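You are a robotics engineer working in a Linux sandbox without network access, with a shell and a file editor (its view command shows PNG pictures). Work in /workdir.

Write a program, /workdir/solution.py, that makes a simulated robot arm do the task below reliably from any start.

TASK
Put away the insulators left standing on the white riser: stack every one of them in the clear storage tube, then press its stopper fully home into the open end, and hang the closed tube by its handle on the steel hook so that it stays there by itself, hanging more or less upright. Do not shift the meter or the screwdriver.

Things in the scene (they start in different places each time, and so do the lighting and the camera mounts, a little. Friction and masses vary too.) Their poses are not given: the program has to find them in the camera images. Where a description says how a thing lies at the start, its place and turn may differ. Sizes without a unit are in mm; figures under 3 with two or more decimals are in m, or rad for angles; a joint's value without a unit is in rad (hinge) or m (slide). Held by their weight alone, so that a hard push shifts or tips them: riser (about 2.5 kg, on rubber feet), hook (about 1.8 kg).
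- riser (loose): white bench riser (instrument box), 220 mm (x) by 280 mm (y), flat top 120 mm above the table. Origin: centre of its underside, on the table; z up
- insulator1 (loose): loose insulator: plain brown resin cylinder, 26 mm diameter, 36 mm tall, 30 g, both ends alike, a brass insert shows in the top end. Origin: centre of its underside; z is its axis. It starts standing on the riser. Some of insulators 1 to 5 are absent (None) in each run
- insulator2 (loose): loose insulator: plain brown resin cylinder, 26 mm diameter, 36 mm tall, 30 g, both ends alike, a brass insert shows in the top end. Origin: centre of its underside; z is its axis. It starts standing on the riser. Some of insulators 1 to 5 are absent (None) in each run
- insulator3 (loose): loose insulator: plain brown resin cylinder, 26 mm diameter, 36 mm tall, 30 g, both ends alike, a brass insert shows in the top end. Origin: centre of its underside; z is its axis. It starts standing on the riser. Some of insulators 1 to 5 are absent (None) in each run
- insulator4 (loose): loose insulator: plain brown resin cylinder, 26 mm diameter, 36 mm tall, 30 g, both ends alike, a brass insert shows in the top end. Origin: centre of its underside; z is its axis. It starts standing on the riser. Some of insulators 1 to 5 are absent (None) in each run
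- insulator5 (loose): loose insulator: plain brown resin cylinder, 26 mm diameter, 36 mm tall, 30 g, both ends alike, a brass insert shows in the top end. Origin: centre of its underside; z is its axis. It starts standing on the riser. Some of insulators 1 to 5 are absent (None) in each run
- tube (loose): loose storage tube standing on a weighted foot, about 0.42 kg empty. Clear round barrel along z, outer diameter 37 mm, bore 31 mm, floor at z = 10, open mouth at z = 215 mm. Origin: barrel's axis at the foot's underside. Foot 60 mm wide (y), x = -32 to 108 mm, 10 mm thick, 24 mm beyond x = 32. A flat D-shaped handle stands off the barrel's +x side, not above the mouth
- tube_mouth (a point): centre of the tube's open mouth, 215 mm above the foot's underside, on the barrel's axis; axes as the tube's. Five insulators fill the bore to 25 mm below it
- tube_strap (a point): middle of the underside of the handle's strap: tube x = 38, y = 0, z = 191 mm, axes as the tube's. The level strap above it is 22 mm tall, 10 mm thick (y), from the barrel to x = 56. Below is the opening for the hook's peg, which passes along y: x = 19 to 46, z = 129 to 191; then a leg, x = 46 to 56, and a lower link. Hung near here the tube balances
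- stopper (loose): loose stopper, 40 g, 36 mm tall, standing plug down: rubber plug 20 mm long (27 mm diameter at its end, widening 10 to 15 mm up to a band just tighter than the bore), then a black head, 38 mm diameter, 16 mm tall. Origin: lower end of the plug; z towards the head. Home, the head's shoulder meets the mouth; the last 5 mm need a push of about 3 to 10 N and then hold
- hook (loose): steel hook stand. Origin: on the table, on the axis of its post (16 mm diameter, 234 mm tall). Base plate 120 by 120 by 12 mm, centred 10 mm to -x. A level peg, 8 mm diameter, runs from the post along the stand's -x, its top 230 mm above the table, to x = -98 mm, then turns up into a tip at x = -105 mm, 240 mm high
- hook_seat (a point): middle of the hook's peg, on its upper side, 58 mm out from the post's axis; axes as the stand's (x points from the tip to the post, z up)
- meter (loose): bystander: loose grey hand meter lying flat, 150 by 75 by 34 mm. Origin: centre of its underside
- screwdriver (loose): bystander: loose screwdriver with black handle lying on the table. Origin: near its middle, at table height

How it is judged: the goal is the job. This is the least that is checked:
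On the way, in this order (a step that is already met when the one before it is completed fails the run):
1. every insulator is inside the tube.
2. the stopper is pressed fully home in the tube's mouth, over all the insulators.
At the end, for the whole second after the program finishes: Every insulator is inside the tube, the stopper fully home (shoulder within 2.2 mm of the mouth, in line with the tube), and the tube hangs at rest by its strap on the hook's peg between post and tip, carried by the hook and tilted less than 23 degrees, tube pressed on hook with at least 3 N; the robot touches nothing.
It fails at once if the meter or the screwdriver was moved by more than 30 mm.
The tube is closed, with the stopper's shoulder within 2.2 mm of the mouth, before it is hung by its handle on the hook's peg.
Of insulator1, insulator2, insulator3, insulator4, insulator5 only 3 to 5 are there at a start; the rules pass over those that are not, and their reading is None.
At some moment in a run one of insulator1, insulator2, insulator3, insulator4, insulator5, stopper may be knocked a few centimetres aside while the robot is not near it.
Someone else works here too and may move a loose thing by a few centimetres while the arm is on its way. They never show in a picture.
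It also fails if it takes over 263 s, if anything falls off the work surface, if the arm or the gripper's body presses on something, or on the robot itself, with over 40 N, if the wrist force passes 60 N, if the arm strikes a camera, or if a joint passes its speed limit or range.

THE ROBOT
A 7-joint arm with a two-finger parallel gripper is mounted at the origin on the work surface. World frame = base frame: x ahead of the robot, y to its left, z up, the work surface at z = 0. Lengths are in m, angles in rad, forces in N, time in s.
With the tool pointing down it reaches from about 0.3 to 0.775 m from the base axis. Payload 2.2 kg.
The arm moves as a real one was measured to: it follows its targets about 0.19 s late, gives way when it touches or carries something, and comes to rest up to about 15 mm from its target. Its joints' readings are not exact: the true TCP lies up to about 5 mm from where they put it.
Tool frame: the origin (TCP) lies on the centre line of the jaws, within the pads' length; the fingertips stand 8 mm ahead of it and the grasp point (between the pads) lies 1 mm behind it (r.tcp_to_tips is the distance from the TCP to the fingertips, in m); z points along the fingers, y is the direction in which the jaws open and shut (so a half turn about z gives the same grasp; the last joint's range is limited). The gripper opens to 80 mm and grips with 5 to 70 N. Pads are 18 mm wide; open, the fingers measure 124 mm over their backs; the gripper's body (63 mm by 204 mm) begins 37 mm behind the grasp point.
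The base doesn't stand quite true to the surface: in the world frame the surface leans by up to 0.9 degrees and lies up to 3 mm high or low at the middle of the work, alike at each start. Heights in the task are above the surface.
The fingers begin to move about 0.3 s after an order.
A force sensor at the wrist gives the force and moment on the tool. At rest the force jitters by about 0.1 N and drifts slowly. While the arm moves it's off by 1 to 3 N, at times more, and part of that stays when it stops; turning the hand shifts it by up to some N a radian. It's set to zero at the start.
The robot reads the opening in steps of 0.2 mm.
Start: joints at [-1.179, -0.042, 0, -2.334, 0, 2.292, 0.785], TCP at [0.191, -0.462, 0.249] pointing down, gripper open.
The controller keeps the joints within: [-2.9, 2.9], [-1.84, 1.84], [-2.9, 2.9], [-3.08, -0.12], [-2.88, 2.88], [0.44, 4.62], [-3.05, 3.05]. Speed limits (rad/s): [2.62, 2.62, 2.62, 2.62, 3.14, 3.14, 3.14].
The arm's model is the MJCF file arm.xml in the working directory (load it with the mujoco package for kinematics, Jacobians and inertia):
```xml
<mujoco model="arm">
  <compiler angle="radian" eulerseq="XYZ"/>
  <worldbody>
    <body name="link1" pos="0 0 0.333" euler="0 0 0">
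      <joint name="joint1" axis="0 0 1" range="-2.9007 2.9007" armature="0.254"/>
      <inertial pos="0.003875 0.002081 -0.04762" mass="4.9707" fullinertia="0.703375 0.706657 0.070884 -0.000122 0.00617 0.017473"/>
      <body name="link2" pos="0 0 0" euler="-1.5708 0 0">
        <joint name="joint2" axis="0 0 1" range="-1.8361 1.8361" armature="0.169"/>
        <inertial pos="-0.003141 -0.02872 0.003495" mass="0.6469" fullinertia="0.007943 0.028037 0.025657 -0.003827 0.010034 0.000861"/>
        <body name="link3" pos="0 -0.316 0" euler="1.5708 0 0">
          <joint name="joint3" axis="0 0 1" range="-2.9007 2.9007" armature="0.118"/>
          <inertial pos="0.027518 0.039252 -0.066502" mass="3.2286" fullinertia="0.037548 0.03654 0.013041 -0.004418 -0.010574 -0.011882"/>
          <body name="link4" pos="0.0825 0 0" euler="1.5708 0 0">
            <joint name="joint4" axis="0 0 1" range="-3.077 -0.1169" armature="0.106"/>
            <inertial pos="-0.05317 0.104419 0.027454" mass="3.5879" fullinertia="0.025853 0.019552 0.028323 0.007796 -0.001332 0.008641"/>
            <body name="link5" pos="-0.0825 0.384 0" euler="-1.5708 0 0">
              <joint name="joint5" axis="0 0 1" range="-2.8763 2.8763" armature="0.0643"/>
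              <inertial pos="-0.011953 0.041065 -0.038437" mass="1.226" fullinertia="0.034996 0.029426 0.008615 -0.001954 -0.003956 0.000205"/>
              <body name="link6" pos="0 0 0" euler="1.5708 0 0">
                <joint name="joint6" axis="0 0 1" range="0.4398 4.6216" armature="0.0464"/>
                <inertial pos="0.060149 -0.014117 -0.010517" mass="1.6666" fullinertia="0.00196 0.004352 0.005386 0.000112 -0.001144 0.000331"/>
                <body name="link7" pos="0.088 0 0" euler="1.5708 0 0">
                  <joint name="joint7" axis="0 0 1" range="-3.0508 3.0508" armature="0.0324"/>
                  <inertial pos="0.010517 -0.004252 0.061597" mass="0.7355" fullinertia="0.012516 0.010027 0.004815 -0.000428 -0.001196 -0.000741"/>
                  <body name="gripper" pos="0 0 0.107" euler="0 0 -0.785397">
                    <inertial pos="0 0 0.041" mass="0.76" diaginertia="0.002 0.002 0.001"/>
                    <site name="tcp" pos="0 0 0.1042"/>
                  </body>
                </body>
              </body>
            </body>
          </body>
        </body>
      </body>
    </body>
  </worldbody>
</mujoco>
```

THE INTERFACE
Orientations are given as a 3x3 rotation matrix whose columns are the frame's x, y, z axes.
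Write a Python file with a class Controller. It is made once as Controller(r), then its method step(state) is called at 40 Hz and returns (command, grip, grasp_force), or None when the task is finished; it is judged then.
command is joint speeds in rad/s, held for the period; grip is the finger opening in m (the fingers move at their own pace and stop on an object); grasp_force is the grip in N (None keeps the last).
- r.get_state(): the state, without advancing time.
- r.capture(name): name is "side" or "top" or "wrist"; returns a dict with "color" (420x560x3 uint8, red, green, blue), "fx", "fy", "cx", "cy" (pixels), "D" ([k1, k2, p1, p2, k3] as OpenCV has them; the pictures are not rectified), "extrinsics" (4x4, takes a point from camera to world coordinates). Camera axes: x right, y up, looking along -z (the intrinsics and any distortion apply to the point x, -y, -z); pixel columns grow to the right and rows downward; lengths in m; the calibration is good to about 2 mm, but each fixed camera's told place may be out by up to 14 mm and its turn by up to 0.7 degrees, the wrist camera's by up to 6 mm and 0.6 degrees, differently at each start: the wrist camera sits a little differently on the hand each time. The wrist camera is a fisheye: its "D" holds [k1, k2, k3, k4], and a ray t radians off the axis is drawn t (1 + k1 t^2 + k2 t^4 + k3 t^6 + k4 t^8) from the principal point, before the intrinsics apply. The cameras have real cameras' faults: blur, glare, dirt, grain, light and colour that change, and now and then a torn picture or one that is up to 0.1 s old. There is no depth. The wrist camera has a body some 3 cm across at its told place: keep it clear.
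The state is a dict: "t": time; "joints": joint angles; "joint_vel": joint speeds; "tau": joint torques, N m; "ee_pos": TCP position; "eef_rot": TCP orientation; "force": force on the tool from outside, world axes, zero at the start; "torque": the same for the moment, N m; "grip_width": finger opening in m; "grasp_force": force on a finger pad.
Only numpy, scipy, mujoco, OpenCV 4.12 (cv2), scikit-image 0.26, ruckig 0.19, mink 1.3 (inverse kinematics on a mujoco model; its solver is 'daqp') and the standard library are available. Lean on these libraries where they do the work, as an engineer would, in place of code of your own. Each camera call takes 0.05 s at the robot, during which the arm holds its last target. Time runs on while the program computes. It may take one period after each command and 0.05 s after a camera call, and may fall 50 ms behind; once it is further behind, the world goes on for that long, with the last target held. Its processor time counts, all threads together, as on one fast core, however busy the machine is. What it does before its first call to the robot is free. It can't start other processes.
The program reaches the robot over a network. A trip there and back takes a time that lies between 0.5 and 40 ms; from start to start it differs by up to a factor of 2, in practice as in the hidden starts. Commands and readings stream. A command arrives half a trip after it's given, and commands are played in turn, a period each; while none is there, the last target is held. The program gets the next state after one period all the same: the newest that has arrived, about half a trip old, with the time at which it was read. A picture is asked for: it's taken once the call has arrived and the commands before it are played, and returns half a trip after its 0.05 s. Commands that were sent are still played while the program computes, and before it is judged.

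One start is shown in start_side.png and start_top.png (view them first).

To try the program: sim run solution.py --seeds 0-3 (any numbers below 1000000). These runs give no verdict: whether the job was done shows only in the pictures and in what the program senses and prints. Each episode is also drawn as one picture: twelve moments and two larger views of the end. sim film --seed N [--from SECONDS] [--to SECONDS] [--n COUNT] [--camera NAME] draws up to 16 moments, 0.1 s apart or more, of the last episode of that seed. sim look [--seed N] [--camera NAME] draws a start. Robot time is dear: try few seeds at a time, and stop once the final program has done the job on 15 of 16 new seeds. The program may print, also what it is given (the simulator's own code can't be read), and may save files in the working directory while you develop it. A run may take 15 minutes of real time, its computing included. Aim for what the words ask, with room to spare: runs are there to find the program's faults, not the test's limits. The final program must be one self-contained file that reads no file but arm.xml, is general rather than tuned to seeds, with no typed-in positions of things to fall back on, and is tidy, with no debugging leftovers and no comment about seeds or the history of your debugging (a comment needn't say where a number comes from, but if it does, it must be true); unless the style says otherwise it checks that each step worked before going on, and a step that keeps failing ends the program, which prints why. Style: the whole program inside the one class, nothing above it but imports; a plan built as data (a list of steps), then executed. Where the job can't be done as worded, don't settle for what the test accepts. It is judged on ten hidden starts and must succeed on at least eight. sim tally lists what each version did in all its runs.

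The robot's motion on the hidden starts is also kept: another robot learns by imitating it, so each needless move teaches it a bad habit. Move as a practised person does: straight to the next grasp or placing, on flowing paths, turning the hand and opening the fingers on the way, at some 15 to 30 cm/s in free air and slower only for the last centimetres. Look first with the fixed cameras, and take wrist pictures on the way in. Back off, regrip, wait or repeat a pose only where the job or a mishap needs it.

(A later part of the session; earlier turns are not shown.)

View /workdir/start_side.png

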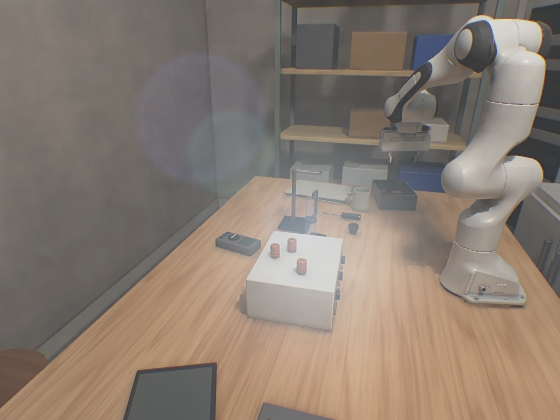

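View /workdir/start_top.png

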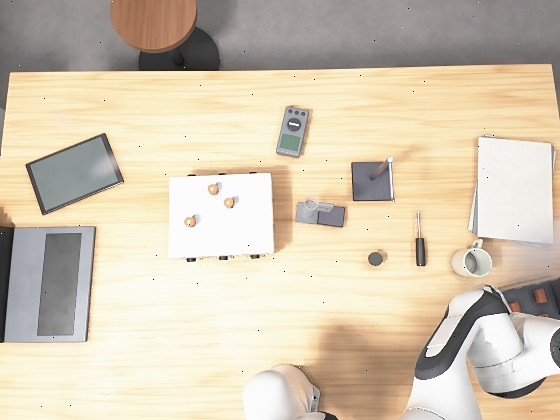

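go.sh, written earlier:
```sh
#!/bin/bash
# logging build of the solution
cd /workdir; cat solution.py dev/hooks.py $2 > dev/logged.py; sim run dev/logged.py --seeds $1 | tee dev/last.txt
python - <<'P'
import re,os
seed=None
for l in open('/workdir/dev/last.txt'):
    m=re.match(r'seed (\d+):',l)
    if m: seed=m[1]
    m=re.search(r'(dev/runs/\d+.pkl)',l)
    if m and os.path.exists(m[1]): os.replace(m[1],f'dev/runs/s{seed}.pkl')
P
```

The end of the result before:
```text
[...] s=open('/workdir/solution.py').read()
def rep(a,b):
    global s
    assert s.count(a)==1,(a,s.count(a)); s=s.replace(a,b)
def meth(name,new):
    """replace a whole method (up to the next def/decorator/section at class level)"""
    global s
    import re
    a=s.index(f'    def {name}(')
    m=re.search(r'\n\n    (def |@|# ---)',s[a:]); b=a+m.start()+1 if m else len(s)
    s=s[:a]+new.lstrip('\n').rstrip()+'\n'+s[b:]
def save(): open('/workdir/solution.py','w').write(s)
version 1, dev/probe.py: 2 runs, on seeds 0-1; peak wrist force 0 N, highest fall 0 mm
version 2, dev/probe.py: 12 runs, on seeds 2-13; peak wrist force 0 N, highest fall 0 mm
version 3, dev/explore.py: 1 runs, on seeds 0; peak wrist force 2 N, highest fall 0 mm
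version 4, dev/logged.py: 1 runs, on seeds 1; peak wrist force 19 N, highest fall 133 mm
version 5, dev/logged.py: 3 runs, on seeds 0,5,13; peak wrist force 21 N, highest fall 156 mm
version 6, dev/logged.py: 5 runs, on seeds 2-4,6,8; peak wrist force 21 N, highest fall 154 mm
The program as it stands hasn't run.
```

```bash
cd /workdir && sed -n 1272,1304p solution.py; cat dev/rp.py dev/raw.py; time bash dev/go.sh 7-8; python dev/sum.py 7 8
```

```text
        tensor = self.sample(picture.tensor, self.project(picture, outline.points[few] @ R.T + p + shifts[:, None]))
        basis = np.c_[nx * nx - 0.5 * ny * ny, 3 * nx * ny, ny * ny - 0.5 * nx * nx]
        return np.einsum("snk,nk->s", tensor, basis * size[:, None]) / size.sum()

    @staticmethod
    def grid(half_x, half_y, step):
        x, y = np.meshgrid(np.arange(-half_x, half_x + 1e-6, step), np.arange(-half_y, half_y + 1e-6, step))
        return np.c_[x.ravel(), y.ravel(), np.zeros(x.size)]

    @staticmethod
    def peaks(places, scores, count, apart):
        """Indices of the best scores whose places lie apart from each other."""
        scores, found = scores.copy(), []
        while len(found) < count and np.isfinite(scores.max()):
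            found.append(np.argmax(scores))
            scores[np.linalg.norm(places - places[found[-1]], axis=1) < apart] = -np.inf
        return found

    # ------------------------------------------------------------------ seeing things

    def look(self, names, wanted=None, until=0.0):
        picture = yield from self.snap()
        return (yield from self.see(picture, names, wanted, until))

    def see(self, picture, names, wanted=None, until=0.0):
        """Updates the named things from a picture and returns those that were seen.

        Those that stand where expected go in first, so that one that was moved is not taken for
        an error of the camera. If a time is given, only the wanted thing is sought after it.
        """
        matches = {}
        for name in names:
            if name in self.things and (name == wanted or not 0 < until < self.now):
from off import *
from types import SimpleNamespace as NS
def load(seed): return pickle.load(open(f'/workdir/dev/runs/s{seed}.pkl','rb'))
_c=None
def restore(d,k):
    global _c
    p=d['pics'][k]
    if _c is None: _c=Controller(R(p['state'],{}))
    c=_c; c.r=R(p['state'],{p['cam']:[p['shot']]}); c.mount=d['mount']; c.x=p['x'].copy(); c.P=p['P'].copy()
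    c.things={n:NS(**t) for n,t in p['things'].items()}; c.held=p['held']; c.held_turn=p['turn'] if p['turn'] is not None else np.diag([1.,-1,-1])
    for a,v in p.get('attrs',{}).items(): setattr(c,a,v)
    pic=c.photo(p['cam']); c.x=p['x'].copy(); c.P=p['P'].copy()
    if p['cam']=='wrist': pic.q=p['q']; pic.twist=p['twist']
    c.place_camera(pic); return c,pic
def drain(g):
    try:
        while True: next(g)
    except StopIteration as e: return e.value
def show(c,pic,m,z=4,W=150,txt=''):
    im=cv2.resize(pic.image.clip(0,255).astype(np.uint8),None,fx=z,fy=z,interpolation=cv2.INTER_CUBIC)
    if m is None: return im[:W*z,:W*z]
    px=c.project(pic,m.points@m.R.T+m.p)
    for a,f in zip(px,m.fit/m.size): cv2.circle(im,tuple(((a+.5)*z-.5).round().astype(int)),1,(0,255,0) if f>.6 else (255,255,0) if f>.3 else (255,0,0),-1)
    u,v=np.clip((px.min(0)+px.max(0))/2-W/2,0,[560-W,420-W]).astype(int)*z
    im=im[v:v+W*z,u:u+W*z].copy(); cv2.putText(im,f'{txt} q={m.quality:.2f}',(5,20),0,.7,(255,255,255),2); return im
def sheet(L,n=3,fn='T'):
    while len(L)%n: L.append(L[0]*0)
    cv2.imwrite(f'/workdir/dev/{fn}.png',np.vstack([np.hstack(L[k:k+n]) for k in range(0,len(L),n)])[...,::-1])
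if __name__=='__main__':
    L=[]
    for a in sys.argv[2:]:
        seed,k=a.split(':'); c,pic=restore(load(seed),int(k)); n=sys.argv[1]
        m=c.fit(pic,c.things[n].kind,*c.pose(n),c.solids(pic,n)); L.append(show(c,pic,m,txt=a))
    sheet(L)
from rp import *
d=load(sys.argv[1]); L=[]
for k in sys.argv[2:]:
    p=d['pics'][int(k)]; im=cv2.resize(p['shot']['color'][40:340,80:480],None,fx=1.5,fy=1.5,interpolation=cv2.INTER_CUBIC); cv2.putText(im,f"{k} {p['t']:.1f}",(5,20),0,.7,(255,255,255),2); L.append(im)
sheet(L)
seed 7: ran (46.4 s, 0.86 s of it while the program computed)
  peaks (forces smoothed over 0.04 s; joint_speed as a share of its limit): {'wrist_N': 20.24, 'joint_speed': 0.32}; upsets: ['insulator4 knocked at 30.2 s']
  printed:
    Done after 44.9 s: 4 insulators in the closed tube, which hangs on the hook.
    dev/runs/220521878.pkl mount [ 0.5  1.7 -0.1 -0.2  4.  -0.1] joints [  1.8   0.5   1.2   0.3  13.4   2.5 -10.8] plane [-2.  15.9 -1.4] swell -0.16
seed 8: ran (45.93 s, 0.93 s of it while the program computed)
  peaks (forces smoothed over 0.04 s; joint_speed as a share of its limit): {'wrist_N': 20.47, 'joint_speed': 0.43}; upsets: ['insulator5 knocked at 15.1 s']
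  printed:
    Done after 44.5 s: 4 insulators in the closed tube, which hangs on the hook.
    dev/runs/220522546.pkl mount [ 1.6  2.2  1.2  4.4 -0.5 -5.3] joints [ -1.2   0.1  -0.5   0.1  14.5   2.  -17. ] plane [-2.8 11.7 -5.1] swell -0.36
seed 7 drawn, picture: /workdir/pics/film_26_7.png
seed 8 drawn, picture: /workdir/pics/film_26_8.png
2 run
#### seed 7 58 pics
  8.12 ENTRY track [-0.1 -0.1] F=[-0.3  0.2 -0.2]
 15.09 ENTRY track [0.1 0.1] F=[-0.  -0.1 -0. ]
 21.23 ENTRY track [ 0.3 -0. ] F=[ 0.  -0.2 -0.1]
 27.96 ENTRY track [ 0.2 -0.1] F=[-0.1 -0.4 -0.3]
 36.63 ENTRY track [ 0.  -0.3] F=[-0.4 -0.6 -0.4]
 37.41 PROUD -2.3 F=[-2.   0.6 20.1]
 43.17 SEAT dz=0.4 F=[-1.1  0.2  0.5]
 44.49 HUNG q=0.70 p=[-2.14 -0.91 -4.59] tilt=1.4 | looks 6 until  44.94 ptp [0.2  0.06 0.  ]
#### seed 8 60 pics
  9.38 ENTRY track [-0.1 -0.8] F=[1.1 0.4 0. ]
 16.56 ENTRY track [-0.3 -0.2] F=[ 1.   0.4 -0.3]
 22.55 ENTRY track [-0.3 -0. ] F=[ 1.1  0.3 -0.5]
 28.73 ENTRY track [-0.2  0.1] F=[ 1.   0.2 -0.4]
 34.65 ENTRY track [0.1 0.4] F=[ 0.   0.2 -0.5]
 35.42 PROUD -1.2 F=[-0.4  1.1 20. ]
 42.21 SEAT dz=-1.4 F=[-0.7  0.7  0.2]
 43.52 HUNG q=0.64 p=[ 1.06 -0.82 -0.29] tilt=1.1 | looks 12 until  44.51 ptp [0.81 1.15 0.  ]

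real	3m11.202s
user	0m0.099s
sys	0m0.099s
```

View /workdir/pics/film_26_8.png

```bash
cd /workdir && python dev/ev.py 8 0 30 | cut -c1-130; cat dev/pl.py
```

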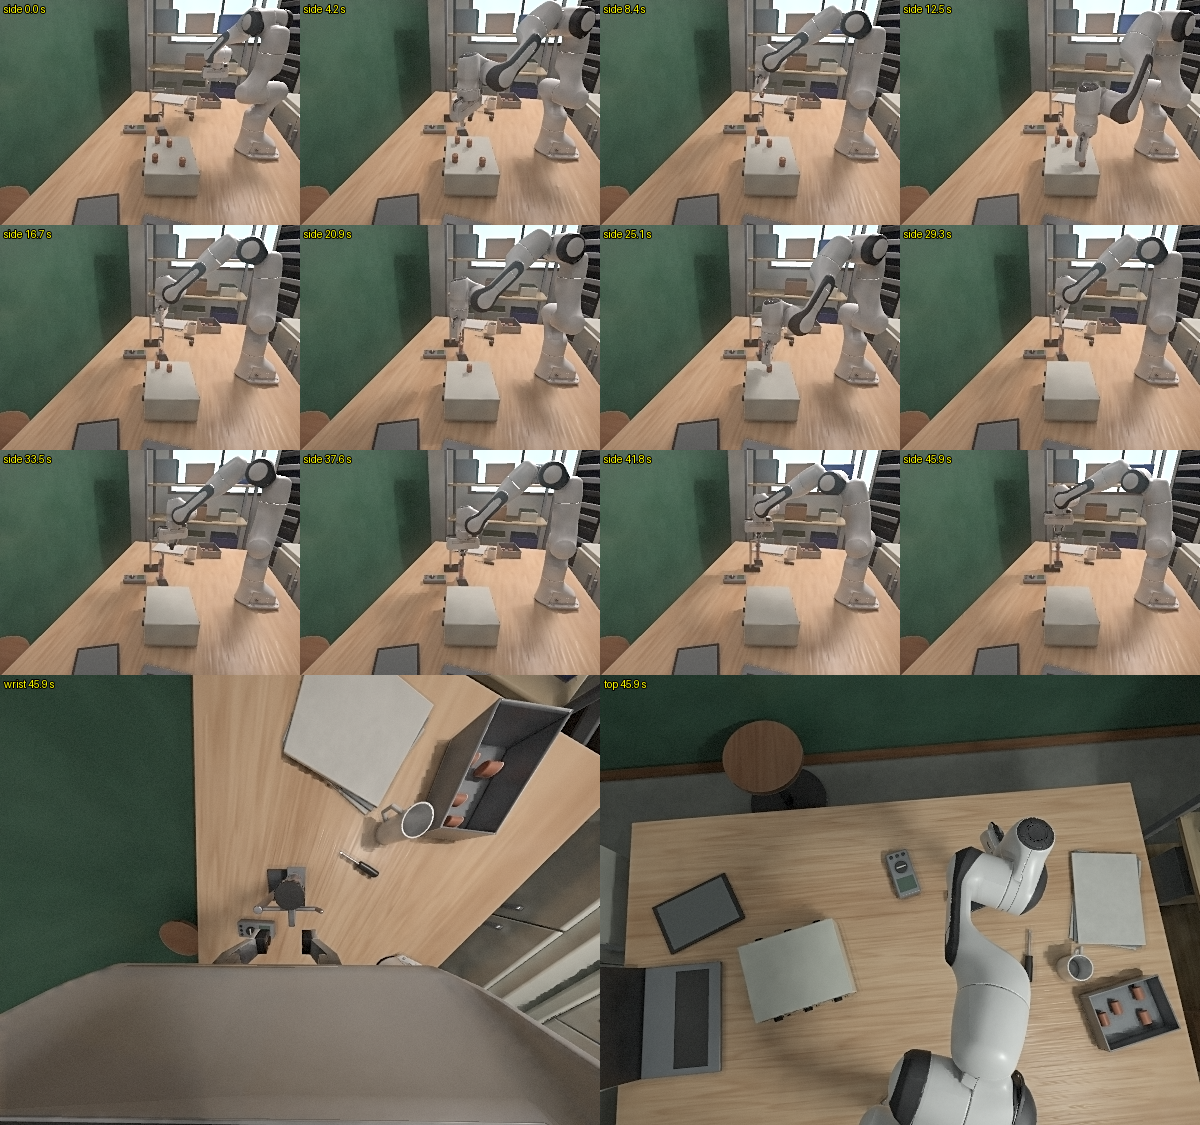

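```text
  0.06 PIC 0 top
  0.06    riser q=0.78 sh=1.00 L=396 sur=3.0 lag=0 d=[-0.7  2.2 -0.7 -0. ]
  0.06    hook q=0.62 sh=1.00 L=278 sur=1.0 lag=0 d=[-2.3  1.6 -3.8  0. ]
  0.06    meter q=0.53 sh=1.00 L=147 sur=0.2 lag=0 d=[-0.  -0.1 -1.6 -0. ]
  0.06    tube q=0.48 sh=1.00 L=251 sur=0.7 lag=0 d=[-0.4 -1.4 -6.1  0. ]
  0.06    stopper q=0.90 sh=1.00 L=46 sur=0.1 lag=0 d=[ 0.  0. -0. -0.]
  0.06    insulator 1 q=0.83 sh=1.00 L=42 sur=0.0 lag=0 d=[ 0. -0. -0.  0.]
  0.06    insulator 2 q=0.72 sh=1.00 L=37 sur=0.1 lag=0 d=[ 0.  0. -0.  0.]
  0.06    insulator 3 q=0.74 sh=1.00 L=41 sur=0.0 lag=0 d=[ 0. -0. -0.  0.]
  0.06    insulator 4 q=0.76 sh=1.00 L=38 sur=0.1 lag=0 d=[-0.  0.  0.  0.]
  0.06 === survey
  0.91 PIC 1 wrist v=0.000
  0.91    pads q=0.76 sh=1.00 L=56 sur=1.6 lag=0 d=[2.3 1.8 0.2]
  0.91 === pick
  2.08 PIC 2 wrist v=0.266
  2.10      weak insulator None
  2.12      weak hook q=0.46 sh=1.00 L=397
  2.17      weak hook q=0.45 sh=1.00 L=392
  2.20      weak tube q=0.50 sh=1.00 L=281
  2.23    stopper q=0.90 sh=1.00 L=52 sur=0.1 lag=3 d=[-0.8  0.8  0.  -0. ]
  2.23    tube q=0.80 sh=1.00 L=272 sur=2.2 lag=-1 d=[ 1.7 -0.4 -0.6 -0.1]
  2.23    hook q=0.69 sh=1.00 L=326 sur=1.3 lag=-0 d=[ 0.8  0.2  5.5 -0. ]
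  2.23 stroke [ 1.4 -0.4 -2.3 -6.   1.7  1.3]
  2.82 PIC 3 wrist v=0.269
  2.82      weak insulator None
  2.84      weak insulator q=0.00 sh=0.52 L=24
  2.84      weak insulator q=0.00 sh=0.40 L=18
  2.87      weak insulator q=0.00 sh=0.52 L=21
  2.87      weak insulator q=0.00 sh=0.36 L=16
  2.92      weak hook q=0.45 sh=0.85 L=375
  2.97    tube q=0.67 sh=1.00 L=412 sur=0.5 lag=-2 d=[-0.2 -0.3 -7.5  0. ]
  2.97    stopper q=0.85 sh=1.00 L=64 sur=0.7 lag=-1 d=[ 0.4  0.9 -0.  -0. ]
  2.97    hook q=0.71 sh=0.79 L=345 sur=2.2 lag=-3 d=[-0.7 -0.1  2.3  0. ]
  2.97 stroke [ 0.1 -0.1  0.   0.6  0.9 -1.8]
  3.55 PIC 4 wrist v=0.275
  3.58    stopper q=0.90 sh=1.00 L=59 sur=0.0 lag=-0 d=[ 0. -0. -0. -0.]
  3.58    riser q=0.81 sh=0.76 L=295 sur=0.1 lag=2 d=[ 0.3  0.6  0.1 -0. ]
  3.58    tube q=0.52 sh=1.00 L=405 sur=0.5 lag=2 d=[-0.2  0.2  1.9  0. ]
  3.58    insulator 3 q=0.87 sh=0.83 L=42 sur=0.2 lag=2 d=[ 0.8  0.1  0.  -0. ]
  3.58 stroke [ 0.9  0.6  0.2  0.6 -1.7 -0.7]
  4.32 PIC 5 wrist v=0.272
  4.32    insulator 3 q=0.81 sh=1.00 L=64 sur=0.0 lag=-1 d=[ 0.  -0.2 -0.  -0. ]
  4.32    stopper q=0.83 sh=1.00 L=45 sur=0.0 lag=-2 d=[-0.  0. -0.  0.]
  4.32    riser q=0.86 sh=0.87 L=348 sur=0.3 lag=-5 d=[ 0.2 -0.1 -0.5  0. ]
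  4.32    tube q=0.66 sh=1.00 L=302 sur=1.9 lag=-4 d=[-0.1  0.2 -2.   0. ]
  4.32 stroke [ 0.2 -0.4  1.   0.9 -0.6  0.1]
  4.81 PIC 6 wrist v=0.169
  4.81    riser q=0.71 sh=0.80 L=379 sur=0.8 lag=-7 d=[-0.9 -0.8  5.2  0. ]
  4.81    insulator 3 q=0.90 sh=1.00 L=95 sur=0.3 lag=-8 d=[ 0.1  1.1  0.  -0. ]
  4.81 stroke [-0.9  0.6  0.1  0.   0.7  0.2]
  4.81 stroke [  0.3  -0.  -27.    0.2   0.1   0.2]
  5.92 PIC 7 wrist v=0.000
  5.92    pads q=0.94 sh=1.00 L=40 sur=0.1 lag=0 d=[-0. -0.  0.]
  5.92    held q=0.77 sh=0.64 L=90 sur=2.9 lag=0 d=[-1.5 -0.  -1. ]
  5.92 === drop_in
  7.06 PIC 8 wrist v=0.267
  7.11    stopper q=0.87 sh=1.00 L=45 sur=0.0 lag=-1 d=[-0. -0.  0.  0.]
  7.11    riser q=0.87 sh=0.74 L=286 sur=0.5 lag=7 d=[-0.1 -0.2 -0.5  0. ]
  7.11    tube q=0.67 sh=1.00 L=321 sur=1.8 lag=4 d=[-0.1  0.5  1.4  0. ]
  7.11    hook q=0.91 sh=0.92 L=314 sur=2.7 lag=-0 d=[0.2 0.7 1.1 0.1]
  7.11 stroke [-0.4  1.   0.7 -1.1 -1.9 -0.7]
  7.83 PIC 9 wrist v=0.270
  7.83    stopper q=0.85 sh=1.00 L=51 sur=0.0 lag=-2 d=[-0.  0.  0.  0.]
  7.83    hook q=0.86 sh=1.00 L=434 sur=0.4 lag=3 d=[ 0.1 -0.3 -1.7 -0. ]
  7.83    tube q=0.62 sh=1.00 L=415 sur=0.4 lag=1 d=[ 0.   0.1  0.7 -0. ]
  7.83    riser q=0.90 sh=0.62 L=212 sur=0.5 lag=-0 d=[0.1 0.1 0.2 0. ]
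  7.83 stroke [ 0.2 -0.3 -0.1 -0.3  0.4 -0.6]
  8.47 PIC 10 wrist v=0.070
  8.47    tube q=0.63 sh=0.86 L=321 sur=5.4 lag=-2 d=[0.8 1.6 8.9 0. ]
  8.47 stroke [ 1.1  2.4  0.2 -5.3  0.9 -0.8]
  8.81 PIC 11 wrist v=0.014
  8.81    tube q=0.67 sh=0.86 L=323 sur=1.4 lag=7 d=[ 0.   0.2  1.7 -0. ]
  8.81 stroke [ 0.3  0.3 -0.1 -1.8  0.1 -0.4]
  8.81 stroke [  0.4  -0.  -30.1   0.6  -0.1   0.7]
  9.38 ENTRY track [-0.1 -0.8] F=[1.1 0.4 0. ]
  9.57 PIC 12 top
  9.59    insulator 1 q=0.85 sh=1.00 L=42 sur=0.0 lag=7 d=[ 0.   0.1 -0.  -0. ]
  9.59    insulator 4 q=0.81 sh=1.00 L=38 sur=0.1 lag=7 d=[0.1 0.2 0.  0. ]
  9.59    stopper q=0.91 sh=1.00 L=46 sur=0.1 lag=7 d=[-0.1 -0.3 -0.  -0. ]
  9.59    insulator 2 q=0.79 sh=1.00 L=38 sur=0.1 lag=7 d=[ 0.3  0.4 -0.   0. ]
  9.59    riser q=0.80 sh=1.00 L=394 sur=2.4 lag=8 d=[ 0.4  0.5 -0.6 -0. ]
  9.88 PIC 13 wrist v=0.001
  9.88    tube q=0.65 sh=0.88 L=381 sur=2.1 lag=-1 d=[ 0.1  0.6 -1.1 -0. ]
  9.88    hook q=0.79 sh=1.00 L=569 sur=7.5 lag=0 d=[-0.6 -0.3 -1.3  0.1]
  9.88    stopper q=0.89 sh=1.00 L=59 sur=1.8 lag=0 d=[ 0.6  0.8  0.  -0.2]
  9.88 === pick
 11.15 PIC 14 wrist v=0.268
 11.18    stopper q=0.92 sh=1.00 L=54 sur=0.1 lag=1 d=[-0.  0. -0. -0.]
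 11.18    insulator 1 q=0.90 sh=0.60 L=32 sur=0.1 lag=2 d=[0.  0.1 0.  0. ]
 11.18    hook q=0.91 sh=0.90 L=393 sur=2.0 lag=6 d=[-0.1  0.2  0.2  0. ]
 11.18    tube q=0.62 sh=1.00 L=410 sur=1.9 lag=-2 d=[-0.1  0.  -0.8  0. ]
 11.18    riser q=0.83 sh=0.76 L=305 sur=0.5 lag=-1 d=[-0.1  0.2 -0.3  0. ]
 11.18 stroke [-0.1  0.2  0.4  0.6  0.2  0.5]
 11.89 PIC 15 wrist v=0.272
 11.92    stopper q=0.83 sh=1.00 L=45 sur=0.0 lag=3 d=[-0. -0.  0. -0.]
 11.92    insulator 1 q=0.85 sh=0.79 L=53 sur=0.1 lag=-0 d=[ 0.1 -0.  -0.  -0. ]
 11.92    riser q=0.81 sh=0.88 L=360 sur=0.9 lag=-3 d=[-0.2 -0.  -0.3  0. ]
 11.92    tube q=0.76 sh=1.00 L=306 sur=0.9 lag=-1 d=[-0.   0.   0.7 -0. ]
 11.92 stroke [ 0.1 -0.1  0.3  0.6 -0.4 -0.5]
 12.38 PIC 16 wrist v=0.185
 12.38    insulator 1 q=0.86 sh=1.00 L=94 sur=0.3 lag=-9 d=[ 0.1 -0.1  0.   0. ]
 12.38    riser q=0.73 sh=0.96 L=390 sur=0.9 lag=-7 d=[ 0.1 -0.3 -0.6 -0. ]
 12.38 stroke [-0.   0.2 -0.  -0.3  0.1 -0.5]
 12.38 stroke [  0.2  -0.  -27.    0.5   0.5   0.5]
 13.49 PIC 17 wrist v=0.000
 13.49    pads q=0.97 sh=1.00 L=41 sur=0.0 lag=0 d=[-0. -0.  0.]
 13.49    held q=0.78 sh=0.62 L=88 sur=1.8 lag=0 d=[-0.6 -0.  -0.9]
 13.49 === drop_in
 14.73 PIC 18 wrist v=0.268
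 14.76    tube q=0.74 sh=1.00 L=328 sur=0.1 lag=-1 d=[0.  0.  0.2 0. ]
 14.76    stopper q=0.87 sh=1.00 L=47 sur=0.2 lag=-1 d=[-0.  0. -0. -0.]
 14.76    hook q=0.95 sh=0.78 L=273 sur=0.7 lag=-4 d=[ 0.   0.1 -0.   0. ]
 14.76    riser q=0.89 sh=0.78 L=314 sur=1.8 lag=3 d=[-0.2 -0.2  0.1  0. ]
 14.76 stroke [-0.  -0.  -0.   0.2 -0.  -0.2]
 15.47 PIC 19 wrist v=0.274
 15.47    stopper q=0.91 sh=1.00 L=53 sur=0.0 lag=-2 d=[-0.  0.  0. -0.]
 15.47    hook q=0.86 sh=1.00 L=433 sur=0.4 lag=2 d=[ 0. -0. -0. -0.]
 15.47    riser q=0.92 sh=0.77 L=266 sur=0.5 lag=-1 d=[ 0.   0.1 -0.1  0. ]
 15.47    tube q=0.60 sh=1.00 L=405 sur=1.2 lag=-4 d=[-0.   0.   0.5  0. ]
 15.47 stroke [-0.  -0.   0.   0.1 -0.  -0.2]
 15.96 PIC 20 wrist v=0.129
 15.96    tube q=0.55 sh=0.91 L=326 sur=1.6 lag=1 d=[-0.1  0.  -1.   0. ]
 15.96 stroke [-0.1 -0.   0.  -0.4 -0.2 -0.1]
 15.96 stroke [  0.4   0.1 -30.1   0.7  -0.1   0.7]
 16.56 ENTRY track [-0.3 -0.2] F=[ 1.   0.4 -0.3]
 16.75 PIC 21 top
 16.75    insulator 2 q=0.80 sh=1.00 L=38 sur=0.1 lag=1 d=[ 0.1  0.1 -0.   0. ]
 16.75    insulator 4 q=0.82 sh=1.00 L=38 sur=0.1 lag=1 d=[0.1 0.1 0.  0. ]
 16.75    stopper q=0.91 sh=1.00 L=46 sur=0.4 lag=1 d=[-0.1 -0.2 -0.  -0. ]
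 16.75    riser q=0.80 sh=1.00 L=393 sur=2.5 lag=1 d=[ 0.3  0.3 -0.1 -0. ]
 17.07 PIC 22 wrist v=0.001
 17.07    hook q=0.79 sh=1.00 L=568 sur=3.0 lag=0 d=[ 0.1 -0.1  0.6  0. ]
 17.07    stopper q=0.87 sh=1.00 L=59 sur=0.2 lag=0 d=[ 0.1  0.1  0.  -0. ]
 17.07    tube q=0.62 sh=0.88 L=388 sur=5.3 lag=0 d=[ 0.1 -0.4  3.2 -0. ]
 17.07 === pick
 18.46 PIC 23 wrist v=0.271
 18.48    stopper q=0.86 sh=1.00 L=49 sur=0.0 lag=2 d=[-0.  0. -0. -0.]
 18.48    insulator 2 q=0.88 sh=1.00 L=70 sur=0.1 lag=-1 d=[-0.1 -0.1 -0.  -0. ]
 18.48    riser q=0.86 sh=0.79 L=322 sur=0.4 lag=1 d=[0.  0.1 0.  0. ]
 18.48    tube q=0.68 sh=1.00 L=392 sur=0.6 lag=-1 d=[ 0.  -0.   0.6  0. ]
 18.48    hook q=0.87 sh=1.00 L=396 sur=2.1 lag=2 d=[-0.   0.1  0.1  0. ]
 18.48 stroke [-0.1 -0.3  0.   0.1 -0.1 -0.3]
 18.97 PIC 24 wrist v=0.177
 18.97    insulator 4 q=0.89 sh=1.00 L=87 sur=0.2 lag=-6 d=[0.  0.1 0.  0. ]
 18.97    insulator 2 q=0.87 sh=1.00 L=95 sur=0.1 lag=-6 d=[-0.1  0.1 -0.   0. ]
 18.97    riser q=0.74 sh=0.62 L=262 sur=1.5 lag=-5 d=[-0.1 -0.1  0.7  0.1]
 18.97 stroke [ 0.1  0.2  0.   0.2 -0.1  0.2]
 18.97 stroke [  0.3   0.  -27.    0.6   0.3   0.5]
 20.08 PIC 25 wrist v=0.000
 20.08    pads q=0.98 sh=1.00 L=41 sur=0.0 lag=0 d=[-0. -0.  0.]
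 20.08    held q=0.74 sh=0.64 L=90 sur=1.6 lag=0 d=[-0.9 -0.  -0.8]
 20.08 === drop_in
 20.70 PIC 26 wrist v=0.269
 20.73    stopper q=0.85 sh=1.00 L=48 sur=0.1 lag=-5 d=[-0. -0.  0. -0.]
 20.73    tube q=0.65 sh=1.00 L=358 sur=1.0 lag=-4 d=[-0.   0.1  0.1  0. ]
 20.73    riser q=0.72 sh=0.62 L=256 sur=2.0 lag=1 d=[-0.2 -0.3  0.1  0. ]
 20.73 stroke [-0.   0.  -0.  -0.1 -0.2  0.1]
 21.44 PIC 27 wrist v=0.270
 21.44    stopper q=0.86 sh=1.00 L=50 sur=0.0 lag=-3 d=[-0.  0.  0. -0.]
 21.44    hook q=0.87 sh=1.00 L=425 sur=0.3 lag=1 d=[ 0. -0. -0. -0.]
 21.44    riser q=0.91 sh=0.63 L=220 sur=0.4 lag=-1 d=[ 0.   0.1 -0.   0. ]
 21.44    tube q=0.63 sh=1.00 L=416 sur=1.4 lag=7 d=[-0.  -0.   0.2  0. ]
 21.44 stroke [-0.  -0.   0.   0.1  0.  -0.2]
 21.95 PIC 28 wrist v=0.112
 21.95    tube q=0.62 sh=0.88 L=310 sur=1.2 lag=-1 d=[-0.1  0.  -1.3 -0. ]
 21.95 stroke [-0.1  0.  -0.  -0.2 -0.1 -0. ]
 21.95 stroke [  0.4   0.1 -30.5   0.7  -0.1   0.7]
 22.55 ENTRY track [-0.3 -0. ] F=[ 1.1  0.3 -0.5]
 22.77 PIC 29 top
 22.77    insulator 4 q=0.81 sh=1.00 L=38 sur=0.1 lag=-1 d=[-0.  0. -0. -0.]
 22.77    stopper q=0.91 sh=1.00 L=46 sur=0.4 lag=-1 d=[-0.1 -0.1 -0.  -0. ]
 22.77    riser q=0.80 sh=1.00 L=393 sur=2.4 lag=-1 d=[ 0.2  0.2 -0.2 -0. ]
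 23.06 PIC 30 wrist v=0.000
 23.06    hook q=0.78 sh=1.00 L=570 sur=3.8 lag=-0 d=[ 0.1 -0.1 -0.5  0. ]
 23.06    stopper q=0.87 sh=1.00 L=59 sur=0.3 lag=-0 d=[ 0.1  0.1  0.  -0. ]
 23.06    tube q=0.62 sh=0.88 L=386 sur=3.3 lag=-0 d=[-0.  -0.1  0.5 -0. ]
 23.06 === pick
 23.80 PIC 31 wrist v=0.265
 23.85    insulator 4 q=0.98 sh=0.76 L=40 sur=0.0 lag=-1 d=[-0. -0. -0. -0.]
 23.85    stopper q=0.92 sh=1.00 L=56 sur=0.0 lag=-1 d=[-0. -0. -0. -0.]
 23.85    tube q=0.61 sh=1.00 L=465 sur=4.3 lag=2 d=[-0.  -0.  -0.7  0. ]
 23.85    hook q=0.83 sh=1.00 L=510 sur=3.9 lag=2 d=[ 0.1  0.   0.4 -0. ]
 23.85 stroke [ 0.1  0.  -0.  -0.1 -0.1 -0.2]
 24.53 PIC 32 wrist v=0.269
 24.53    stopper q=0.90 sh=1.00 L=51 sur=0.0 lag=2 d=[-0.  0.  0. -0.]
 24.53    insulator 4 q=0.92 sh=1.00 L=69 sur=0.1 lag=-0 d=[-0.1 -0.  -0.   0. ]
 24.53    hook q=0.92 sh=0.87 L=347 sur=1.7 lag=2 d=[-0.   0.1  0.1  0. ]
 24.53    tube q=0.65 sh=1.00 L=381 sur=0.6 lag=3 d=[-0.  -0.  -0.1 -0. ]
 24.53    riser q=0.85 sh=0.85 L=350 sur=0.3 lag=4 d=[0.  0.1 0.  0. ]
 24.53 stroke [-0.1 -0.1  0.   0.1  0.  -0.1]
 25.05 PIC 33 wrist v=0.172
 25.05    insulator 4 q=0.83 sh=1.00 L=97 sur=0.3 lag=-9 d=[ 0.   0.1 -0.   0. ]
 25.05    riser q=0.83 sh=0.74 L=299 sur=0.9 lag=-5 d=[-0.2  0.  -0.5 -0. ]
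 25.05 stroke [ 0.  -0.   0.1  0.2 -0.2 -0.1]
 25.05 stroke [  0.2   0.1 -27.    0.7   0.4   0.5]
 26.17 PIC 34 wrist v=0.000
 26.17    pads q=0.98 sh=1.00 L=41 sur=0.0 lag=0 d=[-0. -0.  0.]
 26.17    held q=0.71 sh=0.74 L=104 sur=1.8 lag=0 d=[-0.3 -0.  -1. ]
 26.17 === drop_in
 26.88 PIC 35 wrist v=0.318
 26.88    stopper q=0.80 sh=1.00 L=49 sur=0.0 lag=-4 d=[-0.  0. -0. -0.]
 26.88    riser q=0.80 sh=0.75 L=303 sur=0.5 lag=5 d=[-0.  -0.   0.1  0. ]
 26.88    tube q=0.69 sh=1.00 L=359 sur=1.9 lag=1 d=[-0.1  0.1 -0.   0. ]
 26.88 stroke [-0.   0.  -0.   0.  -0.1 -0.1]
 27.62 PIC 36 wrist v=0.271
 27.62    stopper q=0.93 sh=1.00 L=52 sur=0.0 lag=-2 d=[-0.  0.  0. -0.]
 27.62    hook q=0.87 sh=1.00 L=428 sur=0.3 lag=2 d=[ 0. -0. -0. -0.]
 27.62    riser q=0.92 sh=0.70 L=246 sur=0.4 lag=-0 d=[ 0.   0.1 -0.   0. ]
 27.62    tube q=0.61 sh=1.00 L=409 sur=1.5 lag=-3 d=[-0.   0.   0.3  0. ]
 27.62 stroke [-0.  -0.   0.   0.  -0.  -0.1]
 28.13 PIC 37 wrist v=0.113
 28.13    tube q=0.56 sh=0.89 L=318 sur=1.0 lag=-3 d=[-0. -0. -1. -0.]
 28.13 stroke [-0.  -0.   0.  -0.2 -0.1 -0. ]
 28.13 stroke [  0.4   0.1 -30.1   0.7  -0.1   0.7]
 28.73 ENTRY track [-0.2  0.1] F=[ 1.   0.2 -0.4]
 28.93 PIC 38 top
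 28.93    stopper q=0.91 sh=1.00 L=46 sur=0.4 lag=-3 d=[-0.1 -0.1 -0.  -0. ]
 28.93    riser q=0.80 sh=1.00 L=393 sur=2.2 lag=-3 d=[ 0.2  0.2 -0.1 -0. ]
 29.24 PIC 39 wrist v=0.001
 29.24    stopper q=0.88 sh=1.00 L=59 sur=0.4 lag=0 d=[ 0.1  0.   0.  -0. ]
 29.24    hook q=0.78 sh=1.00 L=572 sur=4.1 lag=1 d=[ 0.1 -0.1 -0.3  0. ]
 29.24    tube q=0.58 sh=0.88 L=385 sur=5.7 lag=0 d=[-0.2 -0.1 -2.7  0. ]
 29.30 PIC 40 top
 29.30    riser q=0.80 sh=1.00 L=393 sur=1.9 lag=0 d=[ 0.1  0.1 -0.  -0. ]
 29.30      weak insulator q=0.00 sh=1.00 L=44
 29.30      weak insulator q=0.00 sh=1.00 L=44
 29.30      weak insulator q=0.00 sh=1.00 L=44
 29.30      weak insulator q=0.00 sh=1.00 L=44
 29.30      weak insulator q=0.00 sh=1.00 L=44
 29.30      weak insulator q=0.00 sh=1.00 L=43
 29.30      weak insulator q=0.00 sh=1.00 L=37
 29.30      weak insulator q=0.00 sh=1.00 L=38
 29.30 === pick
import pickle,sys,numpy as np
from plot import plot
d=pickle.load(open(f'/workdir/dev/runs/s{sys.argv[1]}.pkl','rb')); a,b=(float(sys.argv[2]),float(sys.argv[3])) if len(sys.argv)>2 else (0,999)
L=[l for l in d['log'] if a<=l['t']<=b]; g=lambda k:np.array([l[k] for l in L]); t=g('t')
v=np.gradient(g('ee_pos'),t,axis=0)
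plot([np.c_[v,np.linalg.norm(v,axis=1)],np.clip((g('due')[:,:3]-g('ee_pos'))*1e3,-5,5),g('force'),np.c_[g('grip_width'),g('grip')],np.clip(np.nan_to_num(g('gap'),nan=.04),-1,.04)*1e3,g('ee_pos')[:,2],g('cmd'),np.clip(g('cpu'),0,.1)],t,'/workdir/dev/P.png',names='vel err force grip gap z cmd cpu'.split(),H=190)
```

```bash
cd /workdir && cp dev/runs/s8.pkl dev/runs/s8ok.pkl && cat > dev/x_rev.py <<'E'

_B2=Controller
class Controller(_B2):
    def filling_steps(s):
        st=super().filling_steps()
        if s.stacked==0:
            pairs=[st[i:i+2] for i in range(0,len(st),2)][::-1]; st=sum(pairs,[])
        return st
E
sed -i 's/s.pics\[62:-8\]/s.pics[70:-8]/' dev/hooks.py
time bash dev/go.sh 8 dev/x_rev.py; python dev/ev.py 8 14 200 | grep -v "weak\|stroke" | cut -c1-120 | grep "===\|PIC\|MOVED\|insulator"
```

```text
seed 8: ran (47.58 s, 5.49 s of it while the program computed)
  peaks (forces smoothed over 0.04 s; joint_speed as a share of its limit): {'wrist_N': 5.63, 'joint_speed': 0.64}; upsets: ['insulator5 knocked at 15.1 s']
  printed:
    25.8 s, 'pick insulator 3': the insulator 3 is not where it was; trying again.
    31.9 s, 'check_riser': an insulator is lost; trying again.
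    38.3 s, 'check_riser': an insulator is lost; trying again.
    40.2 s, 'check_riser': an insulator is still out; trying again.
    43.4 s, 'pick insulator 7': the insulator 7 is not where it was; trying again.
    Giving up at 'check_riser': an insulator is still out.
    dev/runs/220785099.pkl mount [ 1.3  2.5  1.3  7.1  2.6 -3.5] joints [ -1.5  -0.2  -0.2   1.7  13.4   2.2 -17.9] plane [-2.  16.8 -3.4] swell -0.33
seed 8 drawn, picture: /workdir/pics/film_27_8.png
1 run
 14.28 PIC 21 top
 14.28    insulator 1 q=0.84 sh=1.00 L=42 sur=0.0 lag=4 d=[-0.  0. -0.  0.]
 14.28    insulator 3 q=0.81 sh=1.00 L=41 sur=0.0 lag=4 d=[-0. -0. -0.  0.]
 14.59 PIC 22 wrist v=0.000
 14.59 === pick
 15.86 PIC 23 wrist v=0.268
 15.88    insulator 1 q=0.94 sh=0.76 L=40 sur=0.1 lag=1 d=[-0.   0.1  0.   0. ]
 16.59 PIC 24 wrist v=0.271
 16.59    insulator 1 q=0.74 sh=0.86 L=58 sur=0.3 lag=1 d=[ 0.1 -0.2 -0.  -0. ]
 17.11 PIC 25 wrist v=0.170
 17.11    insulator 1 q=0.89 sh=1.00 L=96 sur=0.7 lag=-12 d=[ 0.5 -0.2  0.   0. ]
 18.23 PIC 26 wrist v=0.000
 18.23 === drop_in
 19.47 PIC 27 wrist v=0.268
 20.20 PIC 28 wrist v=0.273
 20.72 PIC 29 wrist v=0.113
 21.53 PIC 30 top
 21.82 PIC 31 wrist v=0.001
 21.82 === pick
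 22.98 PIC 32 wrist v=0.270
 23.75 PIC 33 wrist v=0.273
 24.24 PIC 34 wrist v=0.178
 24.48 PIC 35 wrist v=0.012
 24.69 PIC 36 wrist v=0.001
 25.76 PIC 37 wrist v=0.002
 25.95 PIC 38 top
 26.08 PIC 39 top
 26.08 === check_riser
 27.19 PIC 40 wrist v=0.056
 28.72 PIC 41 wrist v=0.038
 30.35 PIC 42 wrist v=0.031
 31.85 PIC 43 wrist v=0.033
 32.12 PIC 44 top
 32.18 PIC 45 top
 32.18 === check_riser
 32.58 PIC 46 wrist v=0.001
 34.08 PIC 47 wrist v=0.032
 35.98 PIC 48 wrist v=0.032
 35.98    insulator 5 q=0.67 sh=0.62 L=34 sur=0.1 lag=-1 d=[ -0.    0.6 -20.1   0. ]
 37.36 PIC 49 wrist v=0.036
 38.34 PIC 50 wrist v=0.064
 38.75 PIC 51 top
 38.81 PIC 52 top
 38.81 === check_riser
 39.22 PIC 53 wrist v=0.001
 39.22    insulator 6 q=0.59 sh=1.00 L=54 sur=1.3 lag=-0 d=[ 0.3 -0.1 -0.   0. ]
 40.19 PIC 54 wrist v=0.099
 40.19    insulator 7 q=0.68 sh=1.00 L=47 sur=2.2 lag=-10 d=[ 0.  0. -0.  0.]
 40.19 === pick
 41.35 PIC 55 wrist v=0.222
 41.83 PIC 56 wrist v=0.143
 42.08 PIC 57 wrist v=0.009
 42.32 PIC 58 wrist v=0.003
 43.38 PIC 59 wrist v=0.002
 43.49 PIC 60 top
 43.56 PIC 61 top
 43.56 === check_riser
 44.88 PIC 62 wrist v=0.030
 44.88    insulator 8 q=0.63 sh=1.00 L=55 sur=1.6 lag=-4 d=[ 0.3 -0.  -0.   0.1]
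 45.85 PIC 63 wrist v=0.147
 45.85    insulator 9 q=0.67 sh=1.00 L=46 sur=1.3 lag=-6 d=[ 0.4 -0.1 -0.   0. ]
 45.85 === until
 46.22 === None

real	2m40.354s
user	0m0.119s
sys	0m0.085s
```

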